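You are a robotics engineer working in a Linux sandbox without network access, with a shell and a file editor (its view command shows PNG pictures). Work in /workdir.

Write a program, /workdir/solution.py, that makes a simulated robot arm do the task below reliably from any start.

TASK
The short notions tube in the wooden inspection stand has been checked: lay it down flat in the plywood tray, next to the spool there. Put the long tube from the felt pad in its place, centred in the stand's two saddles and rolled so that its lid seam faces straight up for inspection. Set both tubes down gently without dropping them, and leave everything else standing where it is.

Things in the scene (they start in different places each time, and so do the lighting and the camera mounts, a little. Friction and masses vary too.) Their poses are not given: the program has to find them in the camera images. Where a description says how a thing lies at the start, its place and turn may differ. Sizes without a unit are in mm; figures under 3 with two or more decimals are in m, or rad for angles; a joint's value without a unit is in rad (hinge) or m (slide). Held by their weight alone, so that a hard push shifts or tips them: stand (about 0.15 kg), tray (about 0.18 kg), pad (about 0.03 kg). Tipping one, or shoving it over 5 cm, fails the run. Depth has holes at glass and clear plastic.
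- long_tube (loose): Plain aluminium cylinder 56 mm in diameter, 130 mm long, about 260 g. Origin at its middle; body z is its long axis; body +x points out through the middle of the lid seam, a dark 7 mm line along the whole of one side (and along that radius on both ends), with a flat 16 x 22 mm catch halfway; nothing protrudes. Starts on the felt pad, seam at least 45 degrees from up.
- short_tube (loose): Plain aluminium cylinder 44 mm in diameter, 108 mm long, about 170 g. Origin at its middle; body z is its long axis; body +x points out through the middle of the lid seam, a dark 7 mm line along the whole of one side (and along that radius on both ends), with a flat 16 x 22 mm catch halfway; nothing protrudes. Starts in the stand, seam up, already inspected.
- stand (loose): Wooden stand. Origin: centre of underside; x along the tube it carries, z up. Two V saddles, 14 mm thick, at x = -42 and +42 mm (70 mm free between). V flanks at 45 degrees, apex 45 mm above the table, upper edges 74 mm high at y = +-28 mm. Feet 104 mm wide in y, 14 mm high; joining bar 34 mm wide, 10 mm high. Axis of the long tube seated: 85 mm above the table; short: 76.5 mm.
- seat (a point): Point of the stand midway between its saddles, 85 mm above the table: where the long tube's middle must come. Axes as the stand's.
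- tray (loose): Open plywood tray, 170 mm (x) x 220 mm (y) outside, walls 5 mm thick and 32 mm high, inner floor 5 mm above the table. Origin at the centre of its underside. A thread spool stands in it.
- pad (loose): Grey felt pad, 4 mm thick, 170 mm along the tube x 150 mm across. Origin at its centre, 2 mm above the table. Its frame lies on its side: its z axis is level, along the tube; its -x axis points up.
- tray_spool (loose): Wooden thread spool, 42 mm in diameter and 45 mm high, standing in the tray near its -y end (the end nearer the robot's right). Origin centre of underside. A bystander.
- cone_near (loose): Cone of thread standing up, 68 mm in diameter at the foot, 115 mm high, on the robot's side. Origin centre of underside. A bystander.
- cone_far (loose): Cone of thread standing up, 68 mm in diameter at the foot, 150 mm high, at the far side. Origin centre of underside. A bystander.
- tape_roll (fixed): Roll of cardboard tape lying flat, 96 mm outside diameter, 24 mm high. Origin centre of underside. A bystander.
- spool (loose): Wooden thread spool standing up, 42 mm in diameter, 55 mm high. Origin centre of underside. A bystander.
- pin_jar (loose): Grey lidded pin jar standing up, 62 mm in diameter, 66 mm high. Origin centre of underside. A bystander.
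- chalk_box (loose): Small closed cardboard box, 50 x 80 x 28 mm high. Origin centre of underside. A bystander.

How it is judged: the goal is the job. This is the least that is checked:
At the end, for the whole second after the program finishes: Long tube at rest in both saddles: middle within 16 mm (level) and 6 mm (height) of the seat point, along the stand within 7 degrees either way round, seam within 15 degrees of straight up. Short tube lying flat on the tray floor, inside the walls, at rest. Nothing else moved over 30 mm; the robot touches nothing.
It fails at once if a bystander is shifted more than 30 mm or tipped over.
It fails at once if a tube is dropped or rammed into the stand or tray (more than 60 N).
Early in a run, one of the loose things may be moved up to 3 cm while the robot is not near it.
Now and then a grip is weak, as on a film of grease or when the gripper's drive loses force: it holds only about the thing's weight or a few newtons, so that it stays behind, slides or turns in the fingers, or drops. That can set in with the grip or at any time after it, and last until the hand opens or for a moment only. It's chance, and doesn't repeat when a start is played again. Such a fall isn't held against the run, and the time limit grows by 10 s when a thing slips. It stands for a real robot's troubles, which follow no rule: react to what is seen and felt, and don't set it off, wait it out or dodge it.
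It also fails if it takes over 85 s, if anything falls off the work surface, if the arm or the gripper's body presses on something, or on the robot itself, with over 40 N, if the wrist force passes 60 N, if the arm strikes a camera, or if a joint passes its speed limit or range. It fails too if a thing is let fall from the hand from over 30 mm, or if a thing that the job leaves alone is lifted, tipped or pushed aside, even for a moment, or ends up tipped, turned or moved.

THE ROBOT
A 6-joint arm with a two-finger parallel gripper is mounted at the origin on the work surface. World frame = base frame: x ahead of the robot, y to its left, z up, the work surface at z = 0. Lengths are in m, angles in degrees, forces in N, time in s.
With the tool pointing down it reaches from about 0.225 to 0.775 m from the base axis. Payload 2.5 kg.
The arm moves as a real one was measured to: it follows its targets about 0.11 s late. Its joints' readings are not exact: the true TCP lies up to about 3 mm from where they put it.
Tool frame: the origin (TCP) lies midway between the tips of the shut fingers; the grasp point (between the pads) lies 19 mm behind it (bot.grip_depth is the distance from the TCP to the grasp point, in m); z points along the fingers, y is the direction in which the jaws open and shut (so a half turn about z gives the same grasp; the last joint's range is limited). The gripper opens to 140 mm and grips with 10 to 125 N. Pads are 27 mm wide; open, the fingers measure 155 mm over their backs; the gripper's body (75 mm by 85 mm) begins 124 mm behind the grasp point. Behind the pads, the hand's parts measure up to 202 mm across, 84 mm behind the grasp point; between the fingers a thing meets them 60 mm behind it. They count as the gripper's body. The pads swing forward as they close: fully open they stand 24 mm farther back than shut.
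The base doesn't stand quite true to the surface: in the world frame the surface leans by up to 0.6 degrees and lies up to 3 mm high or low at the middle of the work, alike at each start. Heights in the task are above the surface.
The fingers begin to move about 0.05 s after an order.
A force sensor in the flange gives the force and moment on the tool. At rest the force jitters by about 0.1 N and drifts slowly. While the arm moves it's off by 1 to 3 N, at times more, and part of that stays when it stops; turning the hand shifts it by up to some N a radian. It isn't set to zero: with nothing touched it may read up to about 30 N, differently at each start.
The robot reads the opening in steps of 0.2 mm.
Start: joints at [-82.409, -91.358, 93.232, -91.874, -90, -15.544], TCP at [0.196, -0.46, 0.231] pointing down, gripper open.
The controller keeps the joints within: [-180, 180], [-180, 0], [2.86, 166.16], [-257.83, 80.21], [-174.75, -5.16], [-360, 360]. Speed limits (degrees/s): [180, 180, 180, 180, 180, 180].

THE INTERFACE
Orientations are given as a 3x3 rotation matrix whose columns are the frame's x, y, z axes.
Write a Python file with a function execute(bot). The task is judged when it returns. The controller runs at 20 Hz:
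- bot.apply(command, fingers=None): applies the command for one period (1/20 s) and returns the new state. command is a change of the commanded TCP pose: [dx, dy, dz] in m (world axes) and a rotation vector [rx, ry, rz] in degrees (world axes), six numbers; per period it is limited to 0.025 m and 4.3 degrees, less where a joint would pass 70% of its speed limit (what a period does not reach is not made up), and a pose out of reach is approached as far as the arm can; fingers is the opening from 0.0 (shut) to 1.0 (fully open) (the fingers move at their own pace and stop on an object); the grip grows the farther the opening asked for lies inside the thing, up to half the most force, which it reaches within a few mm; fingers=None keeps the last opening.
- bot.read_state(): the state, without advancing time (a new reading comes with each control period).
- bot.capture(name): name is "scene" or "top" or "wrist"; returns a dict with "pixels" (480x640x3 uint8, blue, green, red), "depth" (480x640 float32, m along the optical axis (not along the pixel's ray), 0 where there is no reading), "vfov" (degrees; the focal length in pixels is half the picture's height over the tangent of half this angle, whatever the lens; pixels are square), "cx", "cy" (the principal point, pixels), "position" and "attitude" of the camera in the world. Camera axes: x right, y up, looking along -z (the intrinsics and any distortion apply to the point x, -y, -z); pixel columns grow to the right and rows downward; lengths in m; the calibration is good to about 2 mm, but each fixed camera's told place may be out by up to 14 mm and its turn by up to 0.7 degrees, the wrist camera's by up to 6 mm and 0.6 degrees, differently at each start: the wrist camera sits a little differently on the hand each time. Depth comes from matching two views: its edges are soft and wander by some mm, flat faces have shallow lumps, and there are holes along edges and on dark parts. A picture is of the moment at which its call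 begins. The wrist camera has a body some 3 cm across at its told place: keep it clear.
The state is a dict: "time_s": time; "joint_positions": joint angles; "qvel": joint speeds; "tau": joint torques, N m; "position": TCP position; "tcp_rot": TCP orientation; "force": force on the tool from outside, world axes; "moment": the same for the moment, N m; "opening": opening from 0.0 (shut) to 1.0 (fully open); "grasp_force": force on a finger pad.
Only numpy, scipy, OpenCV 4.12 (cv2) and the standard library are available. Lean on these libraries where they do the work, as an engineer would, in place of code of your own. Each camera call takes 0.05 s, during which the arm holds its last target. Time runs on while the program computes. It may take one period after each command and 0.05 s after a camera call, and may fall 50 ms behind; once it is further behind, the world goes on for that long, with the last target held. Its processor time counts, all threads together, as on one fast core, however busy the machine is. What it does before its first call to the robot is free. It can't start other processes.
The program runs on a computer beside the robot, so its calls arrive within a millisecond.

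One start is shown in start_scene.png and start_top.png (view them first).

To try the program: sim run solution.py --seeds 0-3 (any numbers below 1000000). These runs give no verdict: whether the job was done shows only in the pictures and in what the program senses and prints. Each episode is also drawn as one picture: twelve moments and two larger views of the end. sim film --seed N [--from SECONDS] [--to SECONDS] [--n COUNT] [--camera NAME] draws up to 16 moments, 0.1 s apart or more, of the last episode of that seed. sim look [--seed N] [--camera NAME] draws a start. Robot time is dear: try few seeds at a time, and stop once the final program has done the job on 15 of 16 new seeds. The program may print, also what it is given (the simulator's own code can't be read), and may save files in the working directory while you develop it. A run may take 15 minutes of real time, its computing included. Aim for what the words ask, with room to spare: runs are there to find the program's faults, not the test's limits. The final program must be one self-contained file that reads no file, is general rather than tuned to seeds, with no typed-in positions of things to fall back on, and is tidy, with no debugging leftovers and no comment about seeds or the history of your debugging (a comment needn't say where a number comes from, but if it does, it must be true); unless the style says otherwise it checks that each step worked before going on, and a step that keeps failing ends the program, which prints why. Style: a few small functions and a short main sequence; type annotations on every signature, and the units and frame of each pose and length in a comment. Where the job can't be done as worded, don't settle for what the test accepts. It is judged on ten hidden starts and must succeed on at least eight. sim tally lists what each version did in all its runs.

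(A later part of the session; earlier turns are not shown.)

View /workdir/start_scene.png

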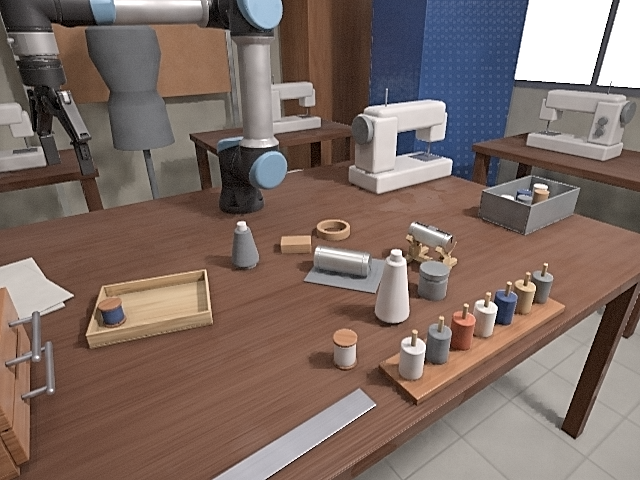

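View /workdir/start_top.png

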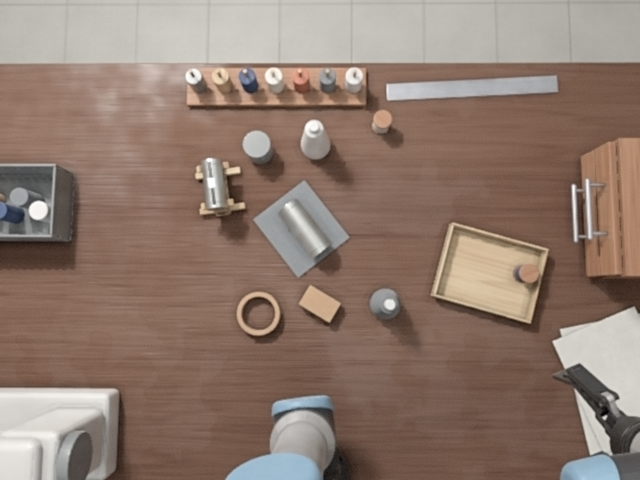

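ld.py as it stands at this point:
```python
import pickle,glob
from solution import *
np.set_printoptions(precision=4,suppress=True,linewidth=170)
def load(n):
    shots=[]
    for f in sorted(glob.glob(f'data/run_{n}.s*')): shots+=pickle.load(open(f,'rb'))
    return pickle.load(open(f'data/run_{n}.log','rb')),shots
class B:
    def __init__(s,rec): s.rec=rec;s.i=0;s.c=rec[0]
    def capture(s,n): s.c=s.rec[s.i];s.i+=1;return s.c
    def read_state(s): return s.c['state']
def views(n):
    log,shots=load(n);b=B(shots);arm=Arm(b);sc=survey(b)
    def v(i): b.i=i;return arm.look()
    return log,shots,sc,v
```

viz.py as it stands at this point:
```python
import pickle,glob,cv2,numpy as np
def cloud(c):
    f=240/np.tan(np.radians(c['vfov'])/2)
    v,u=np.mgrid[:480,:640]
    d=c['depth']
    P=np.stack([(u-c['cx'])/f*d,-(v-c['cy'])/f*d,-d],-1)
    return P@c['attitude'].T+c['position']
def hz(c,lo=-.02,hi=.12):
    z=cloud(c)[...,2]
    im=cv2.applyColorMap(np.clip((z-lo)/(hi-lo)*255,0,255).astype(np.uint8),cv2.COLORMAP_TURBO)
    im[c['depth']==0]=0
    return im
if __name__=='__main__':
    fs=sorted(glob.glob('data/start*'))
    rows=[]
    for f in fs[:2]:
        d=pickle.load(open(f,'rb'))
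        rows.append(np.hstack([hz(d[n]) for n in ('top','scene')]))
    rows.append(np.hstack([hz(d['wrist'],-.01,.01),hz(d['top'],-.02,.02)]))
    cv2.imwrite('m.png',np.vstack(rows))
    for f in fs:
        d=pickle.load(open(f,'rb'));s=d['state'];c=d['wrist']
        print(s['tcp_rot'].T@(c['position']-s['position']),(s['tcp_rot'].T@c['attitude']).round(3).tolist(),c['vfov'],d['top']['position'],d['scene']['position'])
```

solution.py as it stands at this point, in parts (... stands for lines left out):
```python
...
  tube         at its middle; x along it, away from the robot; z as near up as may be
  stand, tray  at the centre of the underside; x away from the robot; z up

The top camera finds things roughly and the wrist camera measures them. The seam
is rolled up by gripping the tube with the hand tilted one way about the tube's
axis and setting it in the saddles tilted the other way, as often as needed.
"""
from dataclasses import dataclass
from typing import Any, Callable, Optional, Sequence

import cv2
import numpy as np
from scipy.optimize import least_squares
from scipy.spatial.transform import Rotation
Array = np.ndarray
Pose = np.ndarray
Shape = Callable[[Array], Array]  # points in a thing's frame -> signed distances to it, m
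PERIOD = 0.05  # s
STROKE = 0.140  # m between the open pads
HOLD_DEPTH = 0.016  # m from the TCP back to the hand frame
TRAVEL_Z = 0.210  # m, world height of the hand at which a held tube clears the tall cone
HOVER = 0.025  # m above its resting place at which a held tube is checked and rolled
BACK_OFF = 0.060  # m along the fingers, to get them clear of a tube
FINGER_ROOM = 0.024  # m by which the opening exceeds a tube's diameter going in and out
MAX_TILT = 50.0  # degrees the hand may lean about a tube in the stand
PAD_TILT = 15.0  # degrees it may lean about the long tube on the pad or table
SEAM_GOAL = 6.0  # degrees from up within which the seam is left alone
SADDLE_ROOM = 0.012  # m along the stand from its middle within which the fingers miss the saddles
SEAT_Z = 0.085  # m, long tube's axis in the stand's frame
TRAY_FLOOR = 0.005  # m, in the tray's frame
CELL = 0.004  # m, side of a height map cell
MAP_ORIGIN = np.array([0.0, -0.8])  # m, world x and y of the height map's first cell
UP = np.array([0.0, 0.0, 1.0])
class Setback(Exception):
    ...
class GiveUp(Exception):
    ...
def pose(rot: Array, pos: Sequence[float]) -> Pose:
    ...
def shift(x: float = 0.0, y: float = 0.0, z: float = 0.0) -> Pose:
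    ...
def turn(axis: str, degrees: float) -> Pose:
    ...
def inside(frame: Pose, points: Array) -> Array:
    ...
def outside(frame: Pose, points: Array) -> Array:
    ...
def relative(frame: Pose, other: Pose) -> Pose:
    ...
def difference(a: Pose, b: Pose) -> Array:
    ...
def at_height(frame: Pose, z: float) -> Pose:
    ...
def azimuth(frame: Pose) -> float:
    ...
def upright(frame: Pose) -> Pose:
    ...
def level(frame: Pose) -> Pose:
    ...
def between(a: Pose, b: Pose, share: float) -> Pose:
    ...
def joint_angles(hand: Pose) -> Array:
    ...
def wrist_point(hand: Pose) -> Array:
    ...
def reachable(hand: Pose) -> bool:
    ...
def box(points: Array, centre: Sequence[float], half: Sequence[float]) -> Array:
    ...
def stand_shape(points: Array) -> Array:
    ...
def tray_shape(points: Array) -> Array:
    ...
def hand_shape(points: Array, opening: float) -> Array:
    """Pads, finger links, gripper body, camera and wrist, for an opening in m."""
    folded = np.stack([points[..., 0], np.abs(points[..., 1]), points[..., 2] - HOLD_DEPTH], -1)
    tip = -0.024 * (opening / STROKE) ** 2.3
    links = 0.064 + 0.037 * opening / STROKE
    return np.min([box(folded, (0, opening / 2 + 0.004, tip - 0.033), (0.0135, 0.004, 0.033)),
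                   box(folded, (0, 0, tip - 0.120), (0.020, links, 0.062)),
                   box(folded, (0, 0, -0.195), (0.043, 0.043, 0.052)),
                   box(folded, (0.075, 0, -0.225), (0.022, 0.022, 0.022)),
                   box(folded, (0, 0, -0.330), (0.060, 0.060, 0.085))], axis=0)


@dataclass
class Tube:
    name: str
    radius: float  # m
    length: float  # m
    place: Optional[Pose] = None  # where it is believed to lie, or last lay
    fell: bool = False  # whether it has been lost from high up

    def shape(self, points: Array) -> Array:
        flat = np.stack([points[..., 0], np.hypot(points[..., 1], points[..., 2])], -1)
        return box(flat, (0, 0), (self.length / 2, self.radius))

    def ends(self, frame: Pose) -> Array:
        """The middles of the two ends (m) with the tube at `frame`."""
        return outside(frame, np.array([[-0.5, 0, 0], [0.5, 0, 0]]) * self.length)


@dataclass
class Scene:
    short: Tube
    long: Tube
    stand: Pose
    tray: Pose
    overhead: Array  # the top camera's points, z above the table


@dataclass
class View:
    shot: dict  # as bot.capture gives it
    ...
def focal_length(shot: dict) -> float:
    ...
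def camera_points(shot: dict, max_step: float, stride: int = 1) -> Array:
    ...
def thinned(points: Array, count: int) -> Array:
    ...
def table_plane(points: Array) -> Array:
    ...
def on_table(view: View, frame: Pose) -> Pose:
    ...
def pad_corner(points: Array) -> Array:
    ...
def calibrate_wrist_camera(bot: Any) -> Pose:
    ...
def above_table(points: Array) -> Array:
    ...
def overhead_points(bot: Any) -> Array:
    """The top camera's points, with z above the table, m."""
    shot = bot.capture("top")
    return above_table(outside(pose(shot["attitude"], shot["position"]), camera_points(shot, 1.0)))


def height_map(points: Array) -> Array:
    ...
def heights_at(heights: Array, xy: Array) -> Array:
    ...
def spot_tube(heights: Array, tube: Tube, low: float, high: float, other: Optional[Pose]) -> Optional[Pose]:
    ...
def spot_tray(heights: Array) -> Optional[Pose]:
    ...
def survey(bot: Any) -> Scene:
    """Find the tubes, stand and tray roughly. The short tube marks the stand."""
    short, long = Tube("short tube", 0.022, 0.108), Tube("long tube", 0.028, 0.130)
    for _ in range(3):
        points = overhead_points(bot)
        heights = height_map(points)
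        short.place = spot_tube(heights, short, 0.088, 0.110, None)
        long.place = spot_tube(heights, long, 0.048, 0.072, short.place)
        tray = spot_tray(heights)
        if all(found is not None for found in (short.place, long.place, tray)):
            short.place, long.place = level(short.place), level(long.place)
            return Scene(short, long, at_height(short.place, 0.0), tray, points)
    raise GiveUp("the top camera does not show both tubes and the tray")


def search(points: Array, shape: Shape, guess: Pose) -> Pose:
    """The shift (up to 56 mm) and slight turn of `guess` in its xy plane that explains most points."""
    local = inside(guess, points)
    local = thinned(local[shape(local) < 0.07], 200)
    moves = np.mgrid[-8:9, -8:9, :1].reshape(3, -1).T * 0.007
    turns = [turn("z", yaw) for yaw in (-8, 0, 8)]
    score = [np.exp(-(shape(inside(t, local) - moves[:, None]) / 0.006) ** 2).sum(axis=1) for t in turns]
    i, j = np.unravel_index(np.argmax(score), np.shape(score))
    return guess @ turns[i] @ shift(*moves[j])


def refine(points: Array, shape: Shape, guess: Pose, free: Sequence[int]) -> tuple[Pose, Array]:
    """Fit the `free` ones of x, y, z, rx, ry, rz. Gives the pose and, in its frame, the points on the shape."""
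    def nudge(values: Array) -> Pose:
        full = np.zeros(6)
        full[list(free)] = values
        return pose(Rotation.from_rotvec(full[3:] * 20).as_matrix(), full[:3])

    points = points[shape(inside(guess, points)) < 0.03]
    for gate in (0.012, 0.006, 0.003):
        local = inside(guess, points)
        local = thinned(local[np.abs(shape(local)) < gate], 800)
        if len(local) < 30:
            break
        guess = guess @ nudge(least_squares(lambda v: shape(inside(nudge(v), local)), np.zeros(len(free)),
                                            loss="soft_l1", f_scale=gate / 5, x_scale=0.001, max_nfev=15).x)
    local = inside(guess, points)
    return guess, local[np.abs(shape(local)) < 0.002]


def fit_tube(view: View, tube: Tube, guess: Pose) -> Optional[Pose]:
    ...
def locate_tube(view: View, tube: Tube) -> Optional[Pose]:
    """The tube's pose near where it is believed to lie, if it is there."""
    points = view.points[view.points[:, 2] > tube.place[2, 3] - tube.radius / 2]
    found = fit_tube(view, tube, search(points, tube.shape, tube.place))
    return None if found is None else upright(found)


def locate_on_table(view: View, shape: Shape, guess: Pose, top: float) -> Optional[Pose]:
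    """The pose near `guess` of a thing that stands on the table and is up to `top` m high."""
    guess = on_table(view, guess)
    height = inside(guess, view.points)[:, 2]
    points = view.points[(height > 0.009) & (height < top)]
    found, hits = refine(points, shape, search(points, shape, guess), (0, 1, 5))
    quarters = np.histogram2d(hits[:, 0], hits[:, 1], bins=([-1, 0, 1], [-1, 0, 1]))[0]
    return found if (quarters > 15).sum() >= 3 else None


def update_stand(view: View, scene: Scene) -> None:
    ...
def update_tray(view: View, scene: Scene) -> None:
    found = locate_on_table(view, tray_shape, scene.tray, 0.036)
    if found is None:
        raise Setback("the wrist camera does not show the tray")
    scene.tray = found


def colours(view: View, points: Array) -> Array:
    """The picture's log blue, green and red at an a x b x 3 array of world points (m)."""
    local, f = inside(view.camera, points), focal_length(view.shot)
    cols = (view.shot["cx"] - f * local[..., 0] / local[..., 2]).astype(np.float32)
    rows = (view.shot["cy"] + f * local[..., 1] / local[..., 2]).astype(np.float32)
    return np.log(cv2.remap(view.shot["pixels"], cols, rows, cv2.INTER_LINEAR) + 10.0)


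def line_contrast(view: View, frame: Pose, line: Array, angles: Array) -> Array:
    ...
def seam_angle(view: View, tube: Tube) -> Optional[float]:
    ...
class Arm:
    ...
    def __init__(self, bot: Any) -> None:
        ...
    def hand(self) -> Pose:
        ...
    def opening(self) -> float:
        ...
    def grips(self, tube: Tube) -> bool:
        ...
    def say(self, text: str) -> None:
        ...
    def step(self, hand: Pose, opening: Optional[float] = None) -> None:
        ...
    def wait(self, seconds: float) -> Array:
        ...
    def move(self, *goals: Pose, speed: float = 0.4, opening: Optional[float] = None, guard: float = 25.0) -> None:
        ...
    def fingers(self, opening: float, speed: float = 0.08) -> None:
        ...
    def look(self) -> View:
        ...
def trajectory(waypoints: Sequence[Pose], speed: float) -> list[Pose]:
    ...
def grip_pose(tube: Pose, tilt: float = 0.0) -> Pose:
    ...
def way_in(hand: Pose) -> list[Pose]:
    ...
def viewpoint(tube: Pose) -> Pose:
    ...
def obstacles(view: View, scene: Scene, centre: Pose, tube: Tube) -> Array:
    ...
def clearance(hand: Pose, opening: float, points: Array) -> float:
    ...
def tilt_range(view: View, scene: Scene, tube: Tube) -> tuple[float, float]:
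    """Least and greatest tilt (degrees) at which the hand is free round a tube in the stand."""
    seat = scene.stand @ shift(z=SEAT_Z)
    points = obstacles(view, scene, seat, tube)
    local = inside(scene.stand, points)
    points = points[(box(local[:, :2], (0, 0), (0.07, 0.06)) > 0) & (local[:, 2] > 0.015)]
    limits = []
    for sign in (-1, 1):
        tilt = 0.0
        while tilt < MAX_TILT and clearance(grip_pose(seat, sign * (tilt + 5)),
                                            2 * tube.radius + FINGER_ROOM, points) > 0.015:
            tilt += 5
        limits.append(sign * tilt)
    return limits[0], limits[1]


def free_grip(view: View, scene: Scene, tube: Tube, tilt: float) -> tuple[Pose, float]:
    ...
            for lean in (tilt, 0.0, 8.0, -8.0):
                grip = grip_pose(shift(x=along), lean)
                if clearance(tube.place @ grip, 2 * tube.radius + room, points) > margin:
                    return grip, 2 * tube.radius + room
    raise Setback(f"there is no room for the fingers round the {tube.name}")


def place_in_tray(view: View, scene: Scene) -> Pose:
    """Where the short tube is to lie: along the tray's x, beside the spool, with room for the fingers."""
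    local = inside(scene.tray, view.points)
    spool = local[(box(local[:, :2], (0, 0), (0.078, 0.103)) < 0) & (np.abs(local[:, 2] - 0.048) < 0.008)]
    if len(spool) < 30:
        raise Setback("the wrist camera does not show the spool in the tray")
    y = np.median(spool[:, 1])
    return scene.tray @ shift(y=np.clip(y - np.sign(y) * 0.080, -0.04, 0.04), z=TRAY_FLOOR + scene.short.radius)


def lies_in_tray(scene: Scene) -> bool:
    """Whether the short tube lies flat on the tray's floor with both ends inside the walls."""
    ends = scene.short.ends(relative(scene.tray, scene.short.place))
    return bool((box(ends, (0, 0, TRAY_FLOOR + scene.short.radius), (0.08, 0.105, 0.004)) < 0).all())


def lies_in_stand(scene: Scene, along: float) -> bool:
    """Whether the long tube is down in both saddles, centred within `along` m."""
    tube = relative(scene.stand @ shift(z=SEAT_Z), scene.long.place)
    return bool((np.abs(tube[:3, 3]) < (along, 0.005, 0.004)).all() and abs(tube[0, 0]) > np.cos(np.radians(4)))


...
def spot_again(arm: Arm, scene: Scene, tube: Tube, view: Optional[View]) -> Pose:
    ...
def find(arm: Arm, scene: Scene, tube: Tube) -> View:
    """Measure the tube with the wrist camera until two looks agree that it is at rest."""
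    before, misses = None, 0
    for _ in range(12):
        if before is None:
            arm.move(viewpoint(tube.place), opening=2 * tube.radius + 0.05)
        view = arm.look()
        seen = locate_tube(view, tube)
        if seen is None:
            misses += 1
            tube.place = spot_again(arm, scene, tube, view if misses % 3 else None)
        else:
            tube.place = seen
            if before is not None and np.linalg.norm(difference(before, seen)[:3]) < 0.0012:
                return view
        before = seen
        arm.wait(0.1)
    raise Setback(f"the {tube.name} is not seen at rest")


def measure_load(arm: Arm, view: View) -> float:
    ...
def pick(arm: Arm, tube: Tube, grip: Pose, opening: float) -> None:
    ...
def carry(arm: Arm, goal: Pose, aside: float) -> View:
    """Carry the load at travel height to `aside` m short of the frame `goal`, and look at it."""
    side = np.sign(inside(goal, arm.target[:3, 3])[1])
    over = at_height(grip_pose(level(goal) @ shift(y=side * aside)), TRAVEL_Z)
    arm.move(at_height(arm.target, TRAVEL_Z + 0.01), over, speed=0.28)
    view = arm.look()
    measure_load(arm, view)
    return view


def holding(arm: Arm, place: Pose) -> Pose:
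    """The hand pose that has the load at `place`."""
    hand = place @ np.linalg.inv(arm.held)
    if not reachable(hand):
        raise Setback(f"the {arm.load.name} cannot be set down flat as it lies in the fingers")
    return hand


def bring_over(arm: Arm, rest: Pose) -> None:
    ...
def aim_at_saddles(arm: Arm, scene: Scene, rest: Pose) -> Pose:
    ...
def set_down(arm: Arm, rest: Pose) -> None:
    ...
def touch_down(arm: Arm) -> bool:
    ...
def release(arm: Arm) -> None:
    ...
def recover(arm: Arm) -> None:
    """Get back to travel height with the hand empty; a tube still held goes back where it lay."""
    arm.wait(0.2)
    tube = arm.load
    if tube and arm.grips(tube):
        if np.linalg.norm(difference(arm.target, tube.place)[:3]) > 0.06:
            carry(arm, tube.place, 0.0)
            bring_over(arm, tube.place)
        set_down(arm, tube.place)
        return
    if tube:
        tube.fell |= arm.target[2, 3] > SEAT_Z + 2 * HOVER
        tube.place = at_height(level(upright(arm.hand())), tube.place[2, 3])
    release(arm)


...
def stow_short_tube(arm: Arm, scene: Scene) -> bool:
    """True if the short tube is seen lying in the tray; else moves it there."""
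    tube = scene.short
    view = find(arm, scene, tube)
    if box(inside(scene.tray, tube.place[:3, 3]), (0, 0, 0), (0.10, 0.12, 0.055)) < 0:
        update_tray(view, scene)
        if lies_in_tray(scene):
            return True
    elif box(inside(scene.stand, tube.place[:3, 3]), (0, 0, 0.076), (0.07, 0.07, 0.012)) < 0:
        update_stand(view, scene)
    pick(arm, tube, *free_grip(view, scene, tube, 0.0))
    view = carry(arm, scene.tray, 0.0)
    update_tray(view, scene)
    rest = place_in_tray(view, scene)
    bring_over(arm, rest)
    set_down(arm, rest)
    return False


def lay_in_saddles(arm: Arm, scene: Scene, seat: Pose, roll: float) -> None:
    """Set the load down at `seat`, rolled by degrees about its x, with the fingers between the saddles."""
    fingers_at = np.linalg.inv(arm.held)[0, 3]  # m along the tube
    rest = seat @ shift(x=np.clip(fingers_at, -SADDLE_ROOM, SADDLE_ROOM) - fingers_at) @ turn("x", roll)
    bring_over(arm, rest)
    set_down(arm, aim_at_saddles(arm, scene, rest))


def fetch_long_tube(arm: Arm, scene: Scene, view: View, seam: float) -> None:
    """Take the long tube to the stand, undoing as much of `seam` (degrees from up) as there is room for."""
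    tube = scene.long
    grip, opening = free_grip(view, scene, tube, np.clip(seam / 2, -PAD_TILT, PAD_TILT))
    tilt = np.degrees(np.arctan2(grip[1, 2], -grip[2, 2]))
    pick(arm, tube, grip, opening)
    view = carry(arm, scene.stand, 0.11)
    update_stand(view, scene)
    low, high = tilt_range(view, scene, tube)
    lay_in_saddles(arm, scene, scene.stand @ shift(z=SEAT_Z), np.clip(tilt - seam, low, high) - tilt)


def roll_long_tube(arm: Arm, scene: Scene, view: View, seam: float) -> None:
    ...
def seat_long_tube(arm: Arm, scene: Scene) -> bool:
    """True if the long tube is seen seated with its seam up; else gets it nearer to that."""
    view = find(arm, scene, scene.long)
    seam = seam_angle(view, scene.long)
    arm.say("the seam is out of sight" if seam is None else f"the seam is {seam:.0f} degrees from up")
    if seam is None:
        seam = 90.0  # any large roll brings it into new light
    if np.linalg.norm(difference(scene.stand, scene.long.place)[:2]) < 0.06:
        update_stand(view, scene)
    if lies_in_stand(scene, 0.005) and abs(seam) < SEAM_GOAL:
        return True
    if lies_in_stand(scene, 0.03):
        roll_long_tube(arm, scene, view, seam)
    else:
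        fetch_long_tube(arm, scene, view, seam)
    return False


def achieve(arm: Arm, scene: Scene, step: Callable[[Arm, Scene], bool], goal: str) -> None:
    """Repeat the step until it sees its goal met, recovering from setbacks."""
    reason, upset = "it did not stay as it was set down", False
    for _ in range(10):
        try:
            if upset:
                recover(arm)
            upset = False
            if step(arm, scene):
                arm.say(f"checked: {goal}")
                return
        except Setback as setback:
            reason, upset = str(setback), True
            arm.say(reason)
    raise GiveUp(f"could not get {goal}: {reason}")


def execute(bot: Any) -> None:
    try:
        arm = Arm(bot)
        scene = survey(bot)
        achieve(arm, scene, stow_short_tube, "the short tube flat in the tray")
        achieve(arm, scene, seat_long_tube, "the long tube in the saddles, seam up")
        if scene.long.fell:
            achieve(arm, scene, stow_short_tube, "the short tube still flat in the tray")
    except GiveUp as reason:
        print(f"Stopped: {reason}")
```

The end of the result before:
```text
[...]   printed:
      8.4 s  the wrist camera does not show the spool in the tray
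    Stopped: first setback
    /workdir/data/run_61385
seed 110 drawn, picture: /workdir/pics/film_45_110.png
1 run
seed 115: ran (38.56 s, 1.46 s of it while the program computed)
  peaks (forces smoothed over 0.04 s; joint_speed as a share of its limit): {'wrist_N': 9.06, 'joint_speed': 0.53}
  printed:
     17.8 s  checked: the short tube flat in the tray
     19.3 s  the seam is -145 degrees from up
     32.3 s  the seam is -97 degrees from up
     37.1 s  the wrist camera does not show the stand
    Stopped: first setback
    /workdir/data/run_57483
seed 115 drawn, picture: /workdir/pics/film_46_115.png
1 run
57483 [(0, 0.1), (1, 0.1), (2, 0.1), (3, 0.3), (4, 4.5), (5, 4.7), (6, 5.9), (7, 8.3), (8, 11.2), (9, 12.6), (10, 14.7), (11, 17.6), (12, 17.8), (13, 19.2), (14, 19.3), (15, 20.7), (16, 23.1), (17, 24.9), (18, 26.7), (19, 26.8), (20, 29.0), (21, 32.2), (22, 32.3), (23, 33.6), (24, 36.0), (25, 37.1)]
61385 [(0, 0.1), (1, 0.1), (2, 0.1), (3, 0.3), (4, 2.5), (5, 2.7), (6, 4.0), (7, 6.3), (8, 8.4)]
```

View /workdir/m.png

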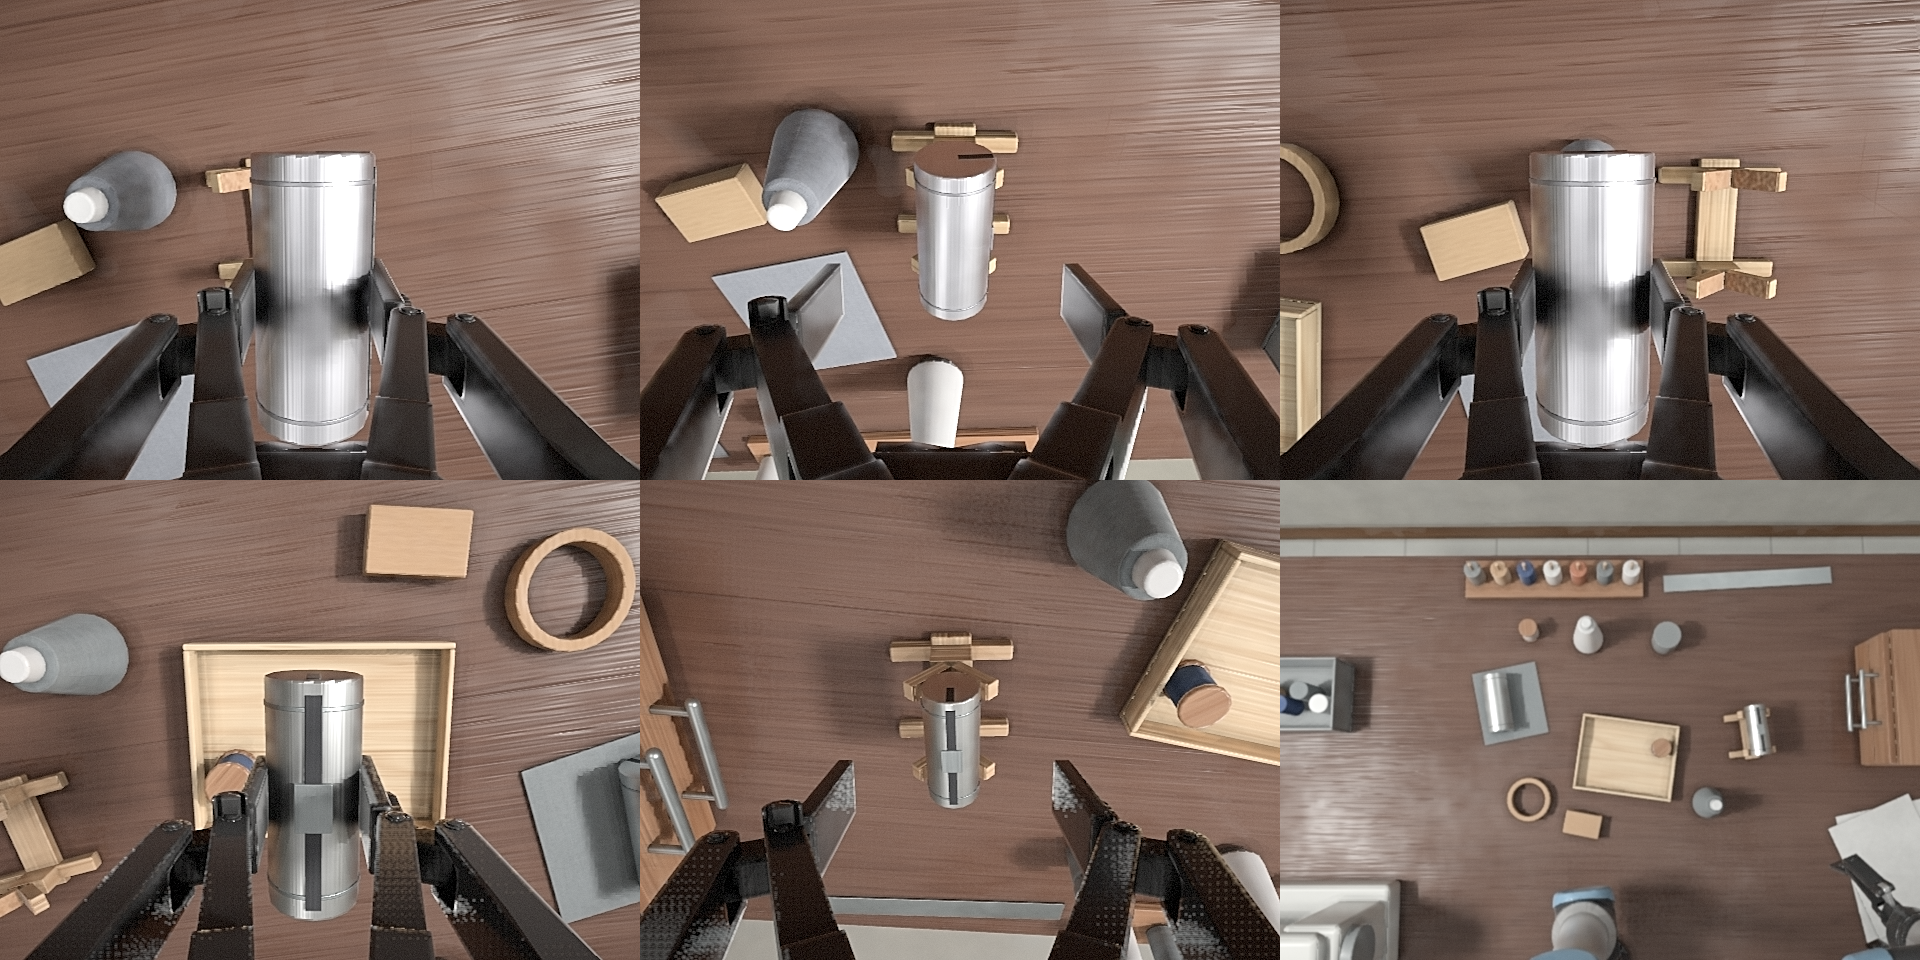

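```bash
cd /workdir; python3 - <<'E'
from ld import *
log,shots,sc,v=views(57483)
for i in (5,17,22): update_stand(v(i),sc);print('old',i,sc.stand[:3,3])
s=open('solution.py').read()
def rep(a,b):
    global s
    assert a in s,a
    s=s.replace(a,b)
def cut(a,b,new):
    global s
    i=s.index(a);j=s.index(b,i);s=s[:i]+new+s[j:]
cut("def search","def refine",'''def search(points: Array, shape: Shape, guess: Pose, reach: tuple[float, float]) -> Pose:
    """The shift of `guess` (up to `reach` m along its x and y) and slight turn that explain most points."""
    local = inside(guess, points)
    local = thinned(local[shape(local) < max(reach) + 0.012], 300)
    nx, ny = np.ceil(np.array(reach) / 0.007).astype(int)
    moves = np.mgrid[-nx:nx + 1, -ny:ny + 1, :1].reshape(3, -1).T * 0.007
    turns = [turn("z", yaw) for yaw in ((-8, 0, 8) if ny else (0,))]
    score = [np.exp(-(shape(inside(t, local) - moves[:, None]) / 0.006) ** 2).sum(axis=1) for t in turns]
    i, j = np.unravel_index(np.argmax(score), np.shape(score))
    return guess @ turns[i] @ shift(*moves[j])


''')
rep("search(points, tube.shape, tube.place)","search(points, tube.shape, tube.place, WIDE)")
rep("CELL = ","WIDE = (0.055, 0.055)  # m along x and y by which a thing may be off from the top camera's guess\nCELL = ")
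cut("def locate_on_table","def colours",'''def locate_on_table(view: View, shape: Shape, guess: Pose, top: float, reach: tuple[float, float]) -> Optional[Pose]:
    """The pose of a thing on the table, up to `top` m high, within `reach` m (its x, y) of `guess`."""
    guess = on_table(view, guess)
    height = inside(guess, view.points)[:, 2]
    points = view.points[(height > 0.009) & (height < top)]
    found, hits = refine(points, shape, search(points, shape, guess, reach), (0, 1, 5))
    quarters = np.histogram2d(hits[:, 0], hits[:, 1], bins=([-1, 0, 1], [-1, 0, 1]))[0]
    near = (shape(inside(found, points)) < 0.008).sum()
    print('DBG',quarters.ravel(),round(len(hits)/max(near,1),2))
    return found if (quarters > 15).sum() >= 3 and len(hits) > 0.55 * near else None


def without(view: View, tube: Tube, place: Pose) -> View:
    """The view less the points of the tube, which is at `place`."""
    return replace(view, points=view.points[tube.shape(inside(place, view.points)) > 0.003])


def locate_stand(view: View, guess: Pose, reach: tuple[float, float]) -> Optional[Pose]:
    """The stand's pose within `reach` m (its x, y) of `guess`, if it shows there."""
    return locate_on_table(view, stand_shape, guess, 0.078, reach)


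def locate_tray(view: View, guess: Pose) -> Optional[Pose]:
    """The tray's pose near `guess`, if it shows there."""
    return locate_on_table(view, tray_shape, guess, 0.036, WIDE)


def note_stand_under(view: View, scene: Scene, tube: Tube) -> None:
    """If the tube lies level in the stand, update the stand's pose: it can only be off along the tube."""
    if tube.place[2, 3] > 0.062 and abs(tube.place[2, 0]) < 0.05:
        found = locate_stand(without(view, tube, tube.place), tube.place, (0.028, 0.0))
        if found is not None:
            scene.stand = found


''')
rep("import dataclass","import dataclass, replace")
cut("def place_in_tray","def lies_in_tray",'''def place_in_tray(view: View, scene: Scene) -> Optional[Pose]:
    """Where the short tube is to lie: beside the spool, with room for the fingers. None unless both show."""
    tray = locate_tray(view, scene.tray)
    if tray is None:
        return None
    scene.tray = tray
    local = inside(tray, view.points)
    spool = local[(box(local[:, :2], (0, 0), (0.078, 0.103)) < 0) & (np.abs(local[:, 2] - 0.046) < 0.008)]
    if len(spool) < 30:
        return None
    y = np.median(spool[:, 1])
    return tray @ shift(y=np.clip(y - np.sign(y) * 0.080, -0.04, 0.04), z=TRAY_FLOOR + scene.short.radius)


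def place_in_stand(view: View, scene: Scene) -> Optional[Pose]:
    """Where the long tube is to lie. None unless the empty stand shows."""
    stand = locate_stand(view, scene.stand, WIDE)
    if stand is None:
        return None
    scene.stand = stand
    return stand @ shift(z=SEAT_Z)


''')
cut("def carry","def holding",'''def carry(arm: Arm, goal: Pose) -> View:
    """Carry the load at travel height to above the frame `goal`, and look past it."""
    over = at_height(grip_pose(level(goal)), TRAVEL_Z)
    arm.move(at_height(arm.target, TRAVEL_Z + 0.01), over, speed=0.28)
    view = arm.look()
    measure_load(arm, view)
    return view


def seek_place(arm: Arm, scene: Scene, lookouts: Sequence[Pose],
               place_in: Callable[[View, Scene], Optional[Pose]]) -> tuple[Pose, View]:
    """Carry the load from one lookout to the next until the place for it shows past the hand."""
    for lookout in lookouts:
        if reachable(at_height(grip_pose(level(lookout)), TRAVEL_Z)):
            view = carry(arm, lookout)
            place = place_in(view, scene)
            if place is not None:
                return place, view
    raise Setback(f"the place for the {arm.load.name} cannot be made out")


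''')
rep("carry(arm, tube.place, 0.0)","carry(arm, tube.place)")
rep('''    view = arm.look()
    view.points = view.points[arm.load.shape(inside(view.hand @ arm.held, view.points)) > 0.004]
    stand = locate_on_table(view, stand_shape, scene.stand, 0.078)
''','''    stand = locate_stand(without(arm.look(), arm.load, arm.hand() @ arm.held), scene.stand, (0.0, 0.0))
''')
cut("    if box(inside(scene.tray, tube.place","    bring_over(arm, rest)",'''    if box(inside(scene.tray, tube.place[:3, 3]), (0, 0, 0), (0.10, 0.12, 0.055)) < 0:
        tray = locate_tray(without(view, tube, tube.place), scene.tray)
        if lies_in_tray(tube, scene.tray if tray is None else tray):
            return True
    note_stand_under(view, scene, tube)
    pick(arm, tube, *free_grip(view, scene, tube, 0.0))
    lookouts = [scene.tray @ shift(x, y) for x, y in ((0.03, 0.04), (0.07, 0.0), (0.0, 0.09))]
    rest, _ = seek_place(arm, scene, lookouts, place_in_tray)
''')
cut("def lies_in_tray","def lies_in_stand",'''def lies_in_tray(tube: Tube, tray: Pose) -> bool:
    """Whether the tube lies flat on the tray's floor with both ends inside the walls."""
    ends = tube.ends(relative(tray, tube.place))
    return bool((box(ends, (0, 0, TRAY_FLOOR + tube.radius), (0.08, 0.105, 0.004)) < 0).all())


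''')
rep('''    view = carry(arm, scene.stand, 0.11)
    update_stand(view, scene)
    low, high = tilt_range(view, scene, tube)
    lay_in_saddles(arm, scene, scene.stand @ shift(z=SEAT_Z), np''','''    side = np.copysign(0.12, inside(scene.stand, tube.place[:3, 3])[1])  # m, towards where the tube comes from
    lookouts = [scene.stand @ shift(x, y) for x, y in ((0.02, side), (0.02, -side), (0.0, 1.3 * side))]
    seat, view = seek_place(arm, scene, lookouts, place_in_stand)
    low, high = tilt_range(view, scene, tube)
    lay_in_saddles(arm, scene, seat, np''')
rep('''    if np.linalg.norm(difference(scene.stand, scene.long.place)[:2]) < 0.06:
        update_stand(view, scene)
''','''    note_stand_under(view, scene, scene.long)
''')
cut("def achieve","def execute",'''def achieve(arm: Arm, scene: Scene, step: Callable[[Arm, Scene], bool], goal: str) -> None:
    """Repeat the step until it sees its goal met, recovering from setbacks unless one keeps coming."""
    setbacks, upset = [], False
    for _ in range(12):
        try:
            if upset:
                recover(arm)
            upset = False
            if setbacks and setbacks.count(setbacks[-1]) >= 4:
                raise GiveUp(f"could not get {goal}: {setbacks[-1]}, four times")
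            if step(arm, scene):
                arm.say(f"checked: {goal}")
                return
        except Setback as setback:
            setbacks.append(str(setback))
            arm.say(setbacks[-1])
            upset = True
    raise GiveUp(f"could not get {goal} in twelve tries; setbacks: {setbacks}")


''')
open('solution.py','w').write(s)
E
python3 - <<'E'
from ld import *
log,shots,sc,v=views(57483)
sc.short.place=locate_tube(v(5),sc.short);note_stand_under(v(5),sc,sc.short);print(sc.stand[:3,3])
print('tray',place_in_tray(v(8),sc)[:3,3]); sc.short.place=place_in_tray(v(8),sc);sc.short.place=locate_tube(v(12),sc.short);print(lies_in_tray(sc.short,locate_tray(without(v(12),sc.short,sc.short.place),sc.tray)))
print(place_in_stand(v(17),sc)[:3,3],tilt_range(v(17),sc,sc.long))
g=sc.stand
rng=np.random.default_rng(0)
for k in range(8):
    T=locate_stand(v(17),g@shift(*rng.uniform(-.05,.05,2))@turn('z',rng.uniform(-10,10)),WIDE);print(None if T is None else T[:3,3])
V=v(18);print(locate_stand(without(V,sc.long,V.hand@turn('y',180)),sc.stand,(0.,0.))[:3,3])
sc.long.place=g@shift(z=.085)
for i in 21,22:
    V=v(i);sc.long.place=locate_tube(V,sc.long);note_stand_under(V,sc,sc.long);print(sc.stand[:3,3],lies_in_stand(sc,.005),tilt_range(V,sc,sc.long))
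log,shots,sc,v=views(61385)
sc.short.place=locate_tube(v(5),sc.short);note_stand_under(v(5),sc,sc.short);print(sc.stand[:3,3]);print(place_in_tray(v(8),sc))
V=v(8);l=inside(sc.tray,V.points);k=(box(l[:,:2],(0,0),(.078,.103))<0)&(l[:,2]>.015);print(np.histogram(l[k,2],np.arange(.015,.07,.005)))
E
```

```text
old 5 [0.4292 0.2143 0.0012]
old 17 [0.4288 0.2133 0.0011]
old 22 [0.4212 0.1419 0.0012]
DBG [394. 385. 123.  86.] 0.96
[0.4292 0.2141 0.0012]
DBG [386. 344. 230. 256.] 0.93
tray [ 0.5498 -0.2739  0.025 ]
DBG [386. 344. 230. 256.] 0.93
DBG [720. 707. 423. 440.] 0.96
True
DBG [384. 341. 457. 446.] 0.97
[0.4299 0.2132 0.0861] (-50.0, 50.0)
DBG [384. 341. 457. 446.] 0.97
[0.4288 0.2133 0.0011]
DBG [384. 341. 457. 446.] 0.97
[0.4288 0.2133 0.0011]
DBG [384. 341. 457. 446.] 0.97
[0.4288 0.2133 0.0011]
DBG [384. 341. 457. 446.] 0.97
[0.4288 0.2133 0.0011]
DBG [384. 341. 457. 446.] 0.97
[0.4288 0.2133 0.0011]
DBG [384. 341. 457. 446.] 0.97
[0.4288 0.2133 0.0011]
DBG [384. 341. 457. 446.] 0.97
[0.4288 0.2133 0.0011]
DBG [384. 341. 457. 446.] 0.97
[0.4288 0.2133 0.0011]
DBG [1215.  349.  250.  124.] 0.99
[0.4304 0.2132 0.0004]
DBG [192. 187.  53.  38.] 0.95
[0.4292 0.2129 0.0012] True (-50.0, 15.0)
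DBG [184. 185.  53.  36.] 0.94
[0.429  0.2115 0.0012] True (-50.0, 15.0)
DBG [360. 389.  88. 105.] 0.96
[ 0.5127 -0.352  -0.0028]
DBG [ 25. 357. 301. 221.] 0.55
None
(array([ 18,  53, 767, 179,   0,   0,   0,   0,   0,   0,   0]), array([0.015, 0.02 , 0.025, 0.03 , 0.035, 0.04 , 0.045, 0.05 , 0.055, 0.06 , 0.065, 0.07 ]))
```

```bash
cd /workdir; python3 - <<'E'
from ld import *
from viz import hz
log,shots,sc,v=views(57483)
for i in 5,22:
    p=v(i).points;k=(p[:,2]>.105)&(p[:,2]<.125)&(np.hypot(p[:,0]-.43,p[:,1]-.09)<.05);print('cone top',p[k].mean(0))
sc.long.place=shift(.429,.213,.086)@turn('z',0);V=v(22);sc.long.place=locate_tube(V,sc.long);note_stand_under(V,sc,sc.long)
seat=sc.stand@shift(z=SEAT_Z);P=obstacles(V,sc,seat,sc.long);l=inside(sc.stand,P);P=P[(box(l[:,:2],(0,0),(.07,.06))>0)&(l[:,2]>.015)]
print([round(clearance(grip_pose(seat,t),.08,P),3) for t in range(0,55,10)])
log,shots,sc,v=views(61385)
print(sc.tray[:3,[0,3]].T)
V=v(8);g=on_table(V,sc.tray);h=inside(g,V.points)[:,2];pts=V.points[(h>.009)&(h<.036)]
S=search(pts,tray_shape,g,WIDE);F,_=refine(pts,tray_shape,S,(0,1,5));print(relative(g,S)[:2,[0,3]].T,relative(g,F)[:2,[0,3]].T)
im=np.full((800,800,3),255,np.uint8)
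for x,y,z in inside(g,pts): cv2.circle(im,(int(400-y*2000),int(400-x*2000)),1,(0,0,0),-1)
for T,c in((g,(255,0,0)),(S,(0,200,0)),(F,(0,0,255))):
    q=outside(relative(g,T),np.array([[1,1,0],[1,-1,0],[-1,-1,0],[-1,1,0]])*(.0825,.1075,0));cv2.polylines(im,[np.c_[400-q[:,1]*2000,400-q[:,0]*2000].astype(np.int32)],True,c)
cv2.imwrite('m.png',im)
E
```

View /workdir/m.png

```text
cone top [0.3872 0.1025 0.1152]
cone top [0.3871 0.1032 0.1155]
DBG [184. 185.  53.  36.] 0.94
[0.034, 0.021, 0.012, 0.01, 0.01, 0.01]
[[ 0.9903 -0.1392  0.    ]
 [ 0.436  -0.068   0.    ]]
[[ 0.9903  0.1392]
 [-0.0495  0.0001]] [[ 0.9953  0.0969]
 [-0.0529  0.0016]]
```

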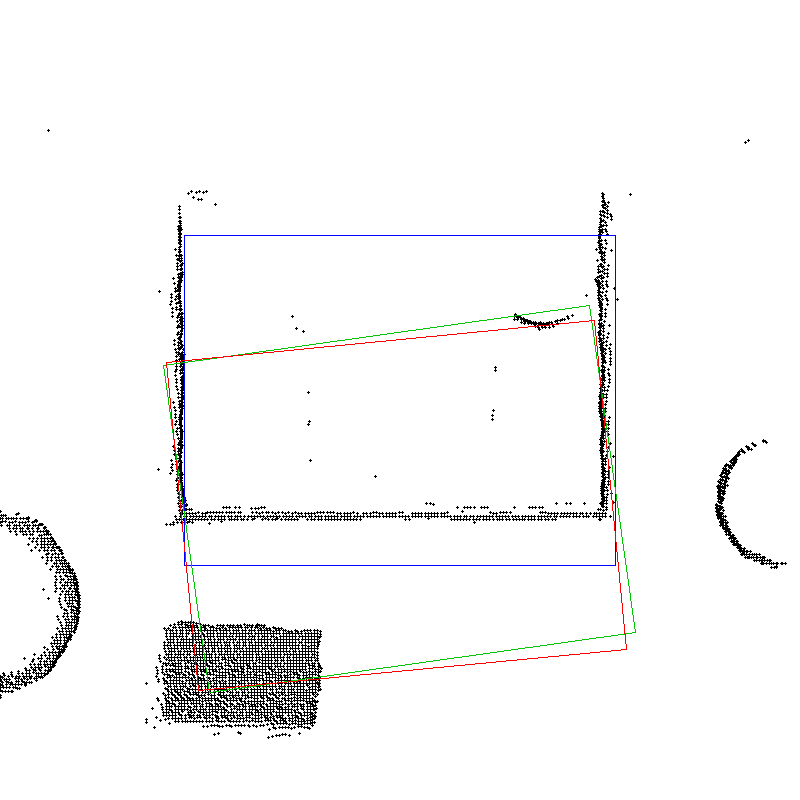

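```bash
cd /workdir; python3 - <<'E'
s=open('solution.py').read()
def rep(a,b):
    global s
    assert a in s,a
    s=s.replace(a,b)
def cut(a,b,new):
    global s
    i=s.index(a);j=s.index(b,i);s=s[:i]+new+s[j:]
cut("def search","def refine",'''def search(points: Array, shape: Shape, guess: Pose, reach: tuple[float, float], thin: bool) -> Pose:
    """The shift of `guess` (up to `reach` m along its x and y) and slight turn that explain most points.

    For a `thin` shape, points close beside it count against it, so that a broad face scores nothing.
    """
    local = inside(guess, points)
    local = thinned(local[shape(local) < max(reach) + 0.012], 300)
    nx, ny = np.ceil(np.array(reach) / 0.006).astype(int)
    moves = np.mgrid[-nx:nx + 1, -ny:ny + 1, :1].reshape(3, -1).T * 0.006
    turns = [turn("z", yaw) for yaw in ((-6, 0, 6) if ny else (0,))]
    gaps = np.array([shape(inside(t, local) - moves[:, None]) for t in turns]) / 0.007
    score = (np.exp(-gaps**2) - 0.5 * thin * np.exp(-gaps**2 / 4)).sum(axis=-1)
    i, j = np.unravel_index(score.argmax(), score.shape)
    return guess @ turns[i] @ shift(*moves[j])


''')
rep("tube.place, WIDE)","tube.place, WIDE, thin=False)");rep("search(points, shape, guess, reach)","search(points, shape, guess, reach, thin=True)")
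rep("0.55 * near","0.65 * near")
rep("import dataclass, replace","import dataclass, field, replace")
rep("z above the table\n\n\n@dataclass\nclass View","z above the table\n    by_stand: list[Array] = field(default_factory=list)  # points to be missed, from each look over the stand\n\n\n@dataclass\nclass View")
rep('''    """Least and greatest tilt (degrees) at which the hand is free round a tube in the stand."""
    seat = scene.stand @ shift(z=SEAT_Z)
    points = obstacles(view, scene, seat, tube)
''','''    """Least and greatest tilt (degrees) at which the hand is free round a tube in the stand."""
    seat = scene.stand @ shift(z=SEAT_Z)
    points = np.vstack([obstacles(view, scene, seat, tube), *scene.by_stand])
''')
rep('''    seat, view = seek_place(arm, scene, lookouts, place_in_stand)
    low, high = tilt_range(view, scene, tube)
''','''    seat = seek_place(arm, scene, lookouts, place_in_stand)
    view = carry(arm, seat @ shift(x=0.05))  # from here the hand hides nothing on either side of the stand
    low, high = tilt_range(view, scene, tube)
    scene.by_stand = obstacles(view, scene, seat, tube)
''')
rep("*scene.by_stand]","scene.by_stand]")
rep("by_stand: list[Array] = field(default_factory=list)  # points to be missed, from each look over the stand","by_stand: Array  # points that the hand must miss, as last seen from over the stand")
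rep("import dataclass, field, replace","import dataclass, replace")
rep("tray, points)\n","tray, points, np.empty((0, 3)))\n")
rep("-> tuple[Pose, View]:\n    \"\"\"Carry the load from one","-> Pose:\n    \"\"\"Carry the load from one")
rep('''            view = carry(arm, lookout)
            place = place_in(view, scene)
            if place is not None:
                return place, view''','''            place = place_in(carry(arm, lookout), scene)
            if place is not None:
                return place''')
rep("rest, _ = seek_place","rest = seek_place")
rep("arm.move(at_height(arm.target, TRAVEL_Z + 0.01), over, speed=0.28)","rise = [at_height(arm.target, TRAVEL_Z + 0.01)] if arm.target[2, 3] < TRAVEL_Z - 0.01 else []\n    arm.move(*rise, over, speed=0.28)")
open('solution.py','w').write(s)
E
python3 - <<'E' | grep -v DBG
from ld import *
import time
rng=np.random.default_rng(0)
def trial(f,true,n=25):
    r=[];t=time.time()
    for k in range(n):
        T=f(true@shift(*rng.uniform(-.05,.05,2))@turn('z',rng.uniform(-8,8)));r.append(-1 if T is None else round(np.linalg.norm(T[:2,3]-true[:2,3])*1000))
    print(r,round((time.time()-t)/n,2))
log,shots,sc,v=views(61385)
V=v(8);T=locate_tray(V,sc.tray);print(relative(sc.tray,T)[:3,3],place_in_tray(V,sc)[:3,3]);trial(lambda g:locate_tray(V,g),T)
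log,shots,sc,v=views(57483)
V=v(8);T=locate_tray(V,sc.tray);trial(lambda g:locate_tray(V,g),T)
V=v(17);T=locate_stand(V,sc.stand,WIDE);print(T[:3,3]);trial(lambda g:locate_stand(V,g,WIDE),T)
V=v(22);sc.long.place=T@shift(z=.085);sc.long.place=P=locate_tube(V,sc.long)
for dx in(-.025,0,.025): print(locate_stand(without(V,sc.long,P),P@shift(x=dx),(.028,0))[:3,3])
def lt(g): sc.long.place=g@shift(z=rng.uniform(-.007,.007));return locate_tube(V,sc.long)
trial(lt,P)
V=v(14);sc=views(57483)[2];P=locate_tube(V,sc.long);trial(lt,P)
print([reachable(at_height(grip_pose(shift(x+.05,y)),TRAVEL_Z)) for x,y in((.62,.39),(.68,.3),(.72,0),(.65,-.39))])
E
```

```text
[ 0.0252  0.0044 -0.    ] [ 0.4621 -0.0649  0.027 ]
[0, 0, 0, 0, 0, 0, 0, 0, 0, 0, 0, 0, 0, 0, 0, 0, 0, 0, 0, 0, 0, 0, 0, 0, 0] 0.14
[0, 3, 0, 3, 3, 0, 3, 3, 3, 3, 3, 3, 0, 3, 3, 3, 0, 3, 3, 3, 3, 3, 3, 3, 3] 0.12
[0.4288 0.2133 0.0011]
[0, 0, 0, 0, 0, 0, 0, 0, 0, 0, 0, 0, 0, 0, 0, 0, 0, 0, 0, 0, 0, 0, 0, 0, 0] 0.28
[0.429  0.2115 0.0012]
[0.429  0.2115 0.0012]
[0.429  0.2115 0.0012]
[0, 0, 0, 0, 0, 0, 0, 0, 0, 0, 0, 0, 0, 0, 0, 0, 0, 0, 0, 0, 0, 0, 0, 0, 0] 0.08
[0, 0, 0, 0, 0, 0, 0, 0, 0, 0, 0, 0, 0, 0, 0, 0, 0, 0, 0, 0, 0, 0, 0, 0, 0] 0.09
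[True, True, True, True]
```

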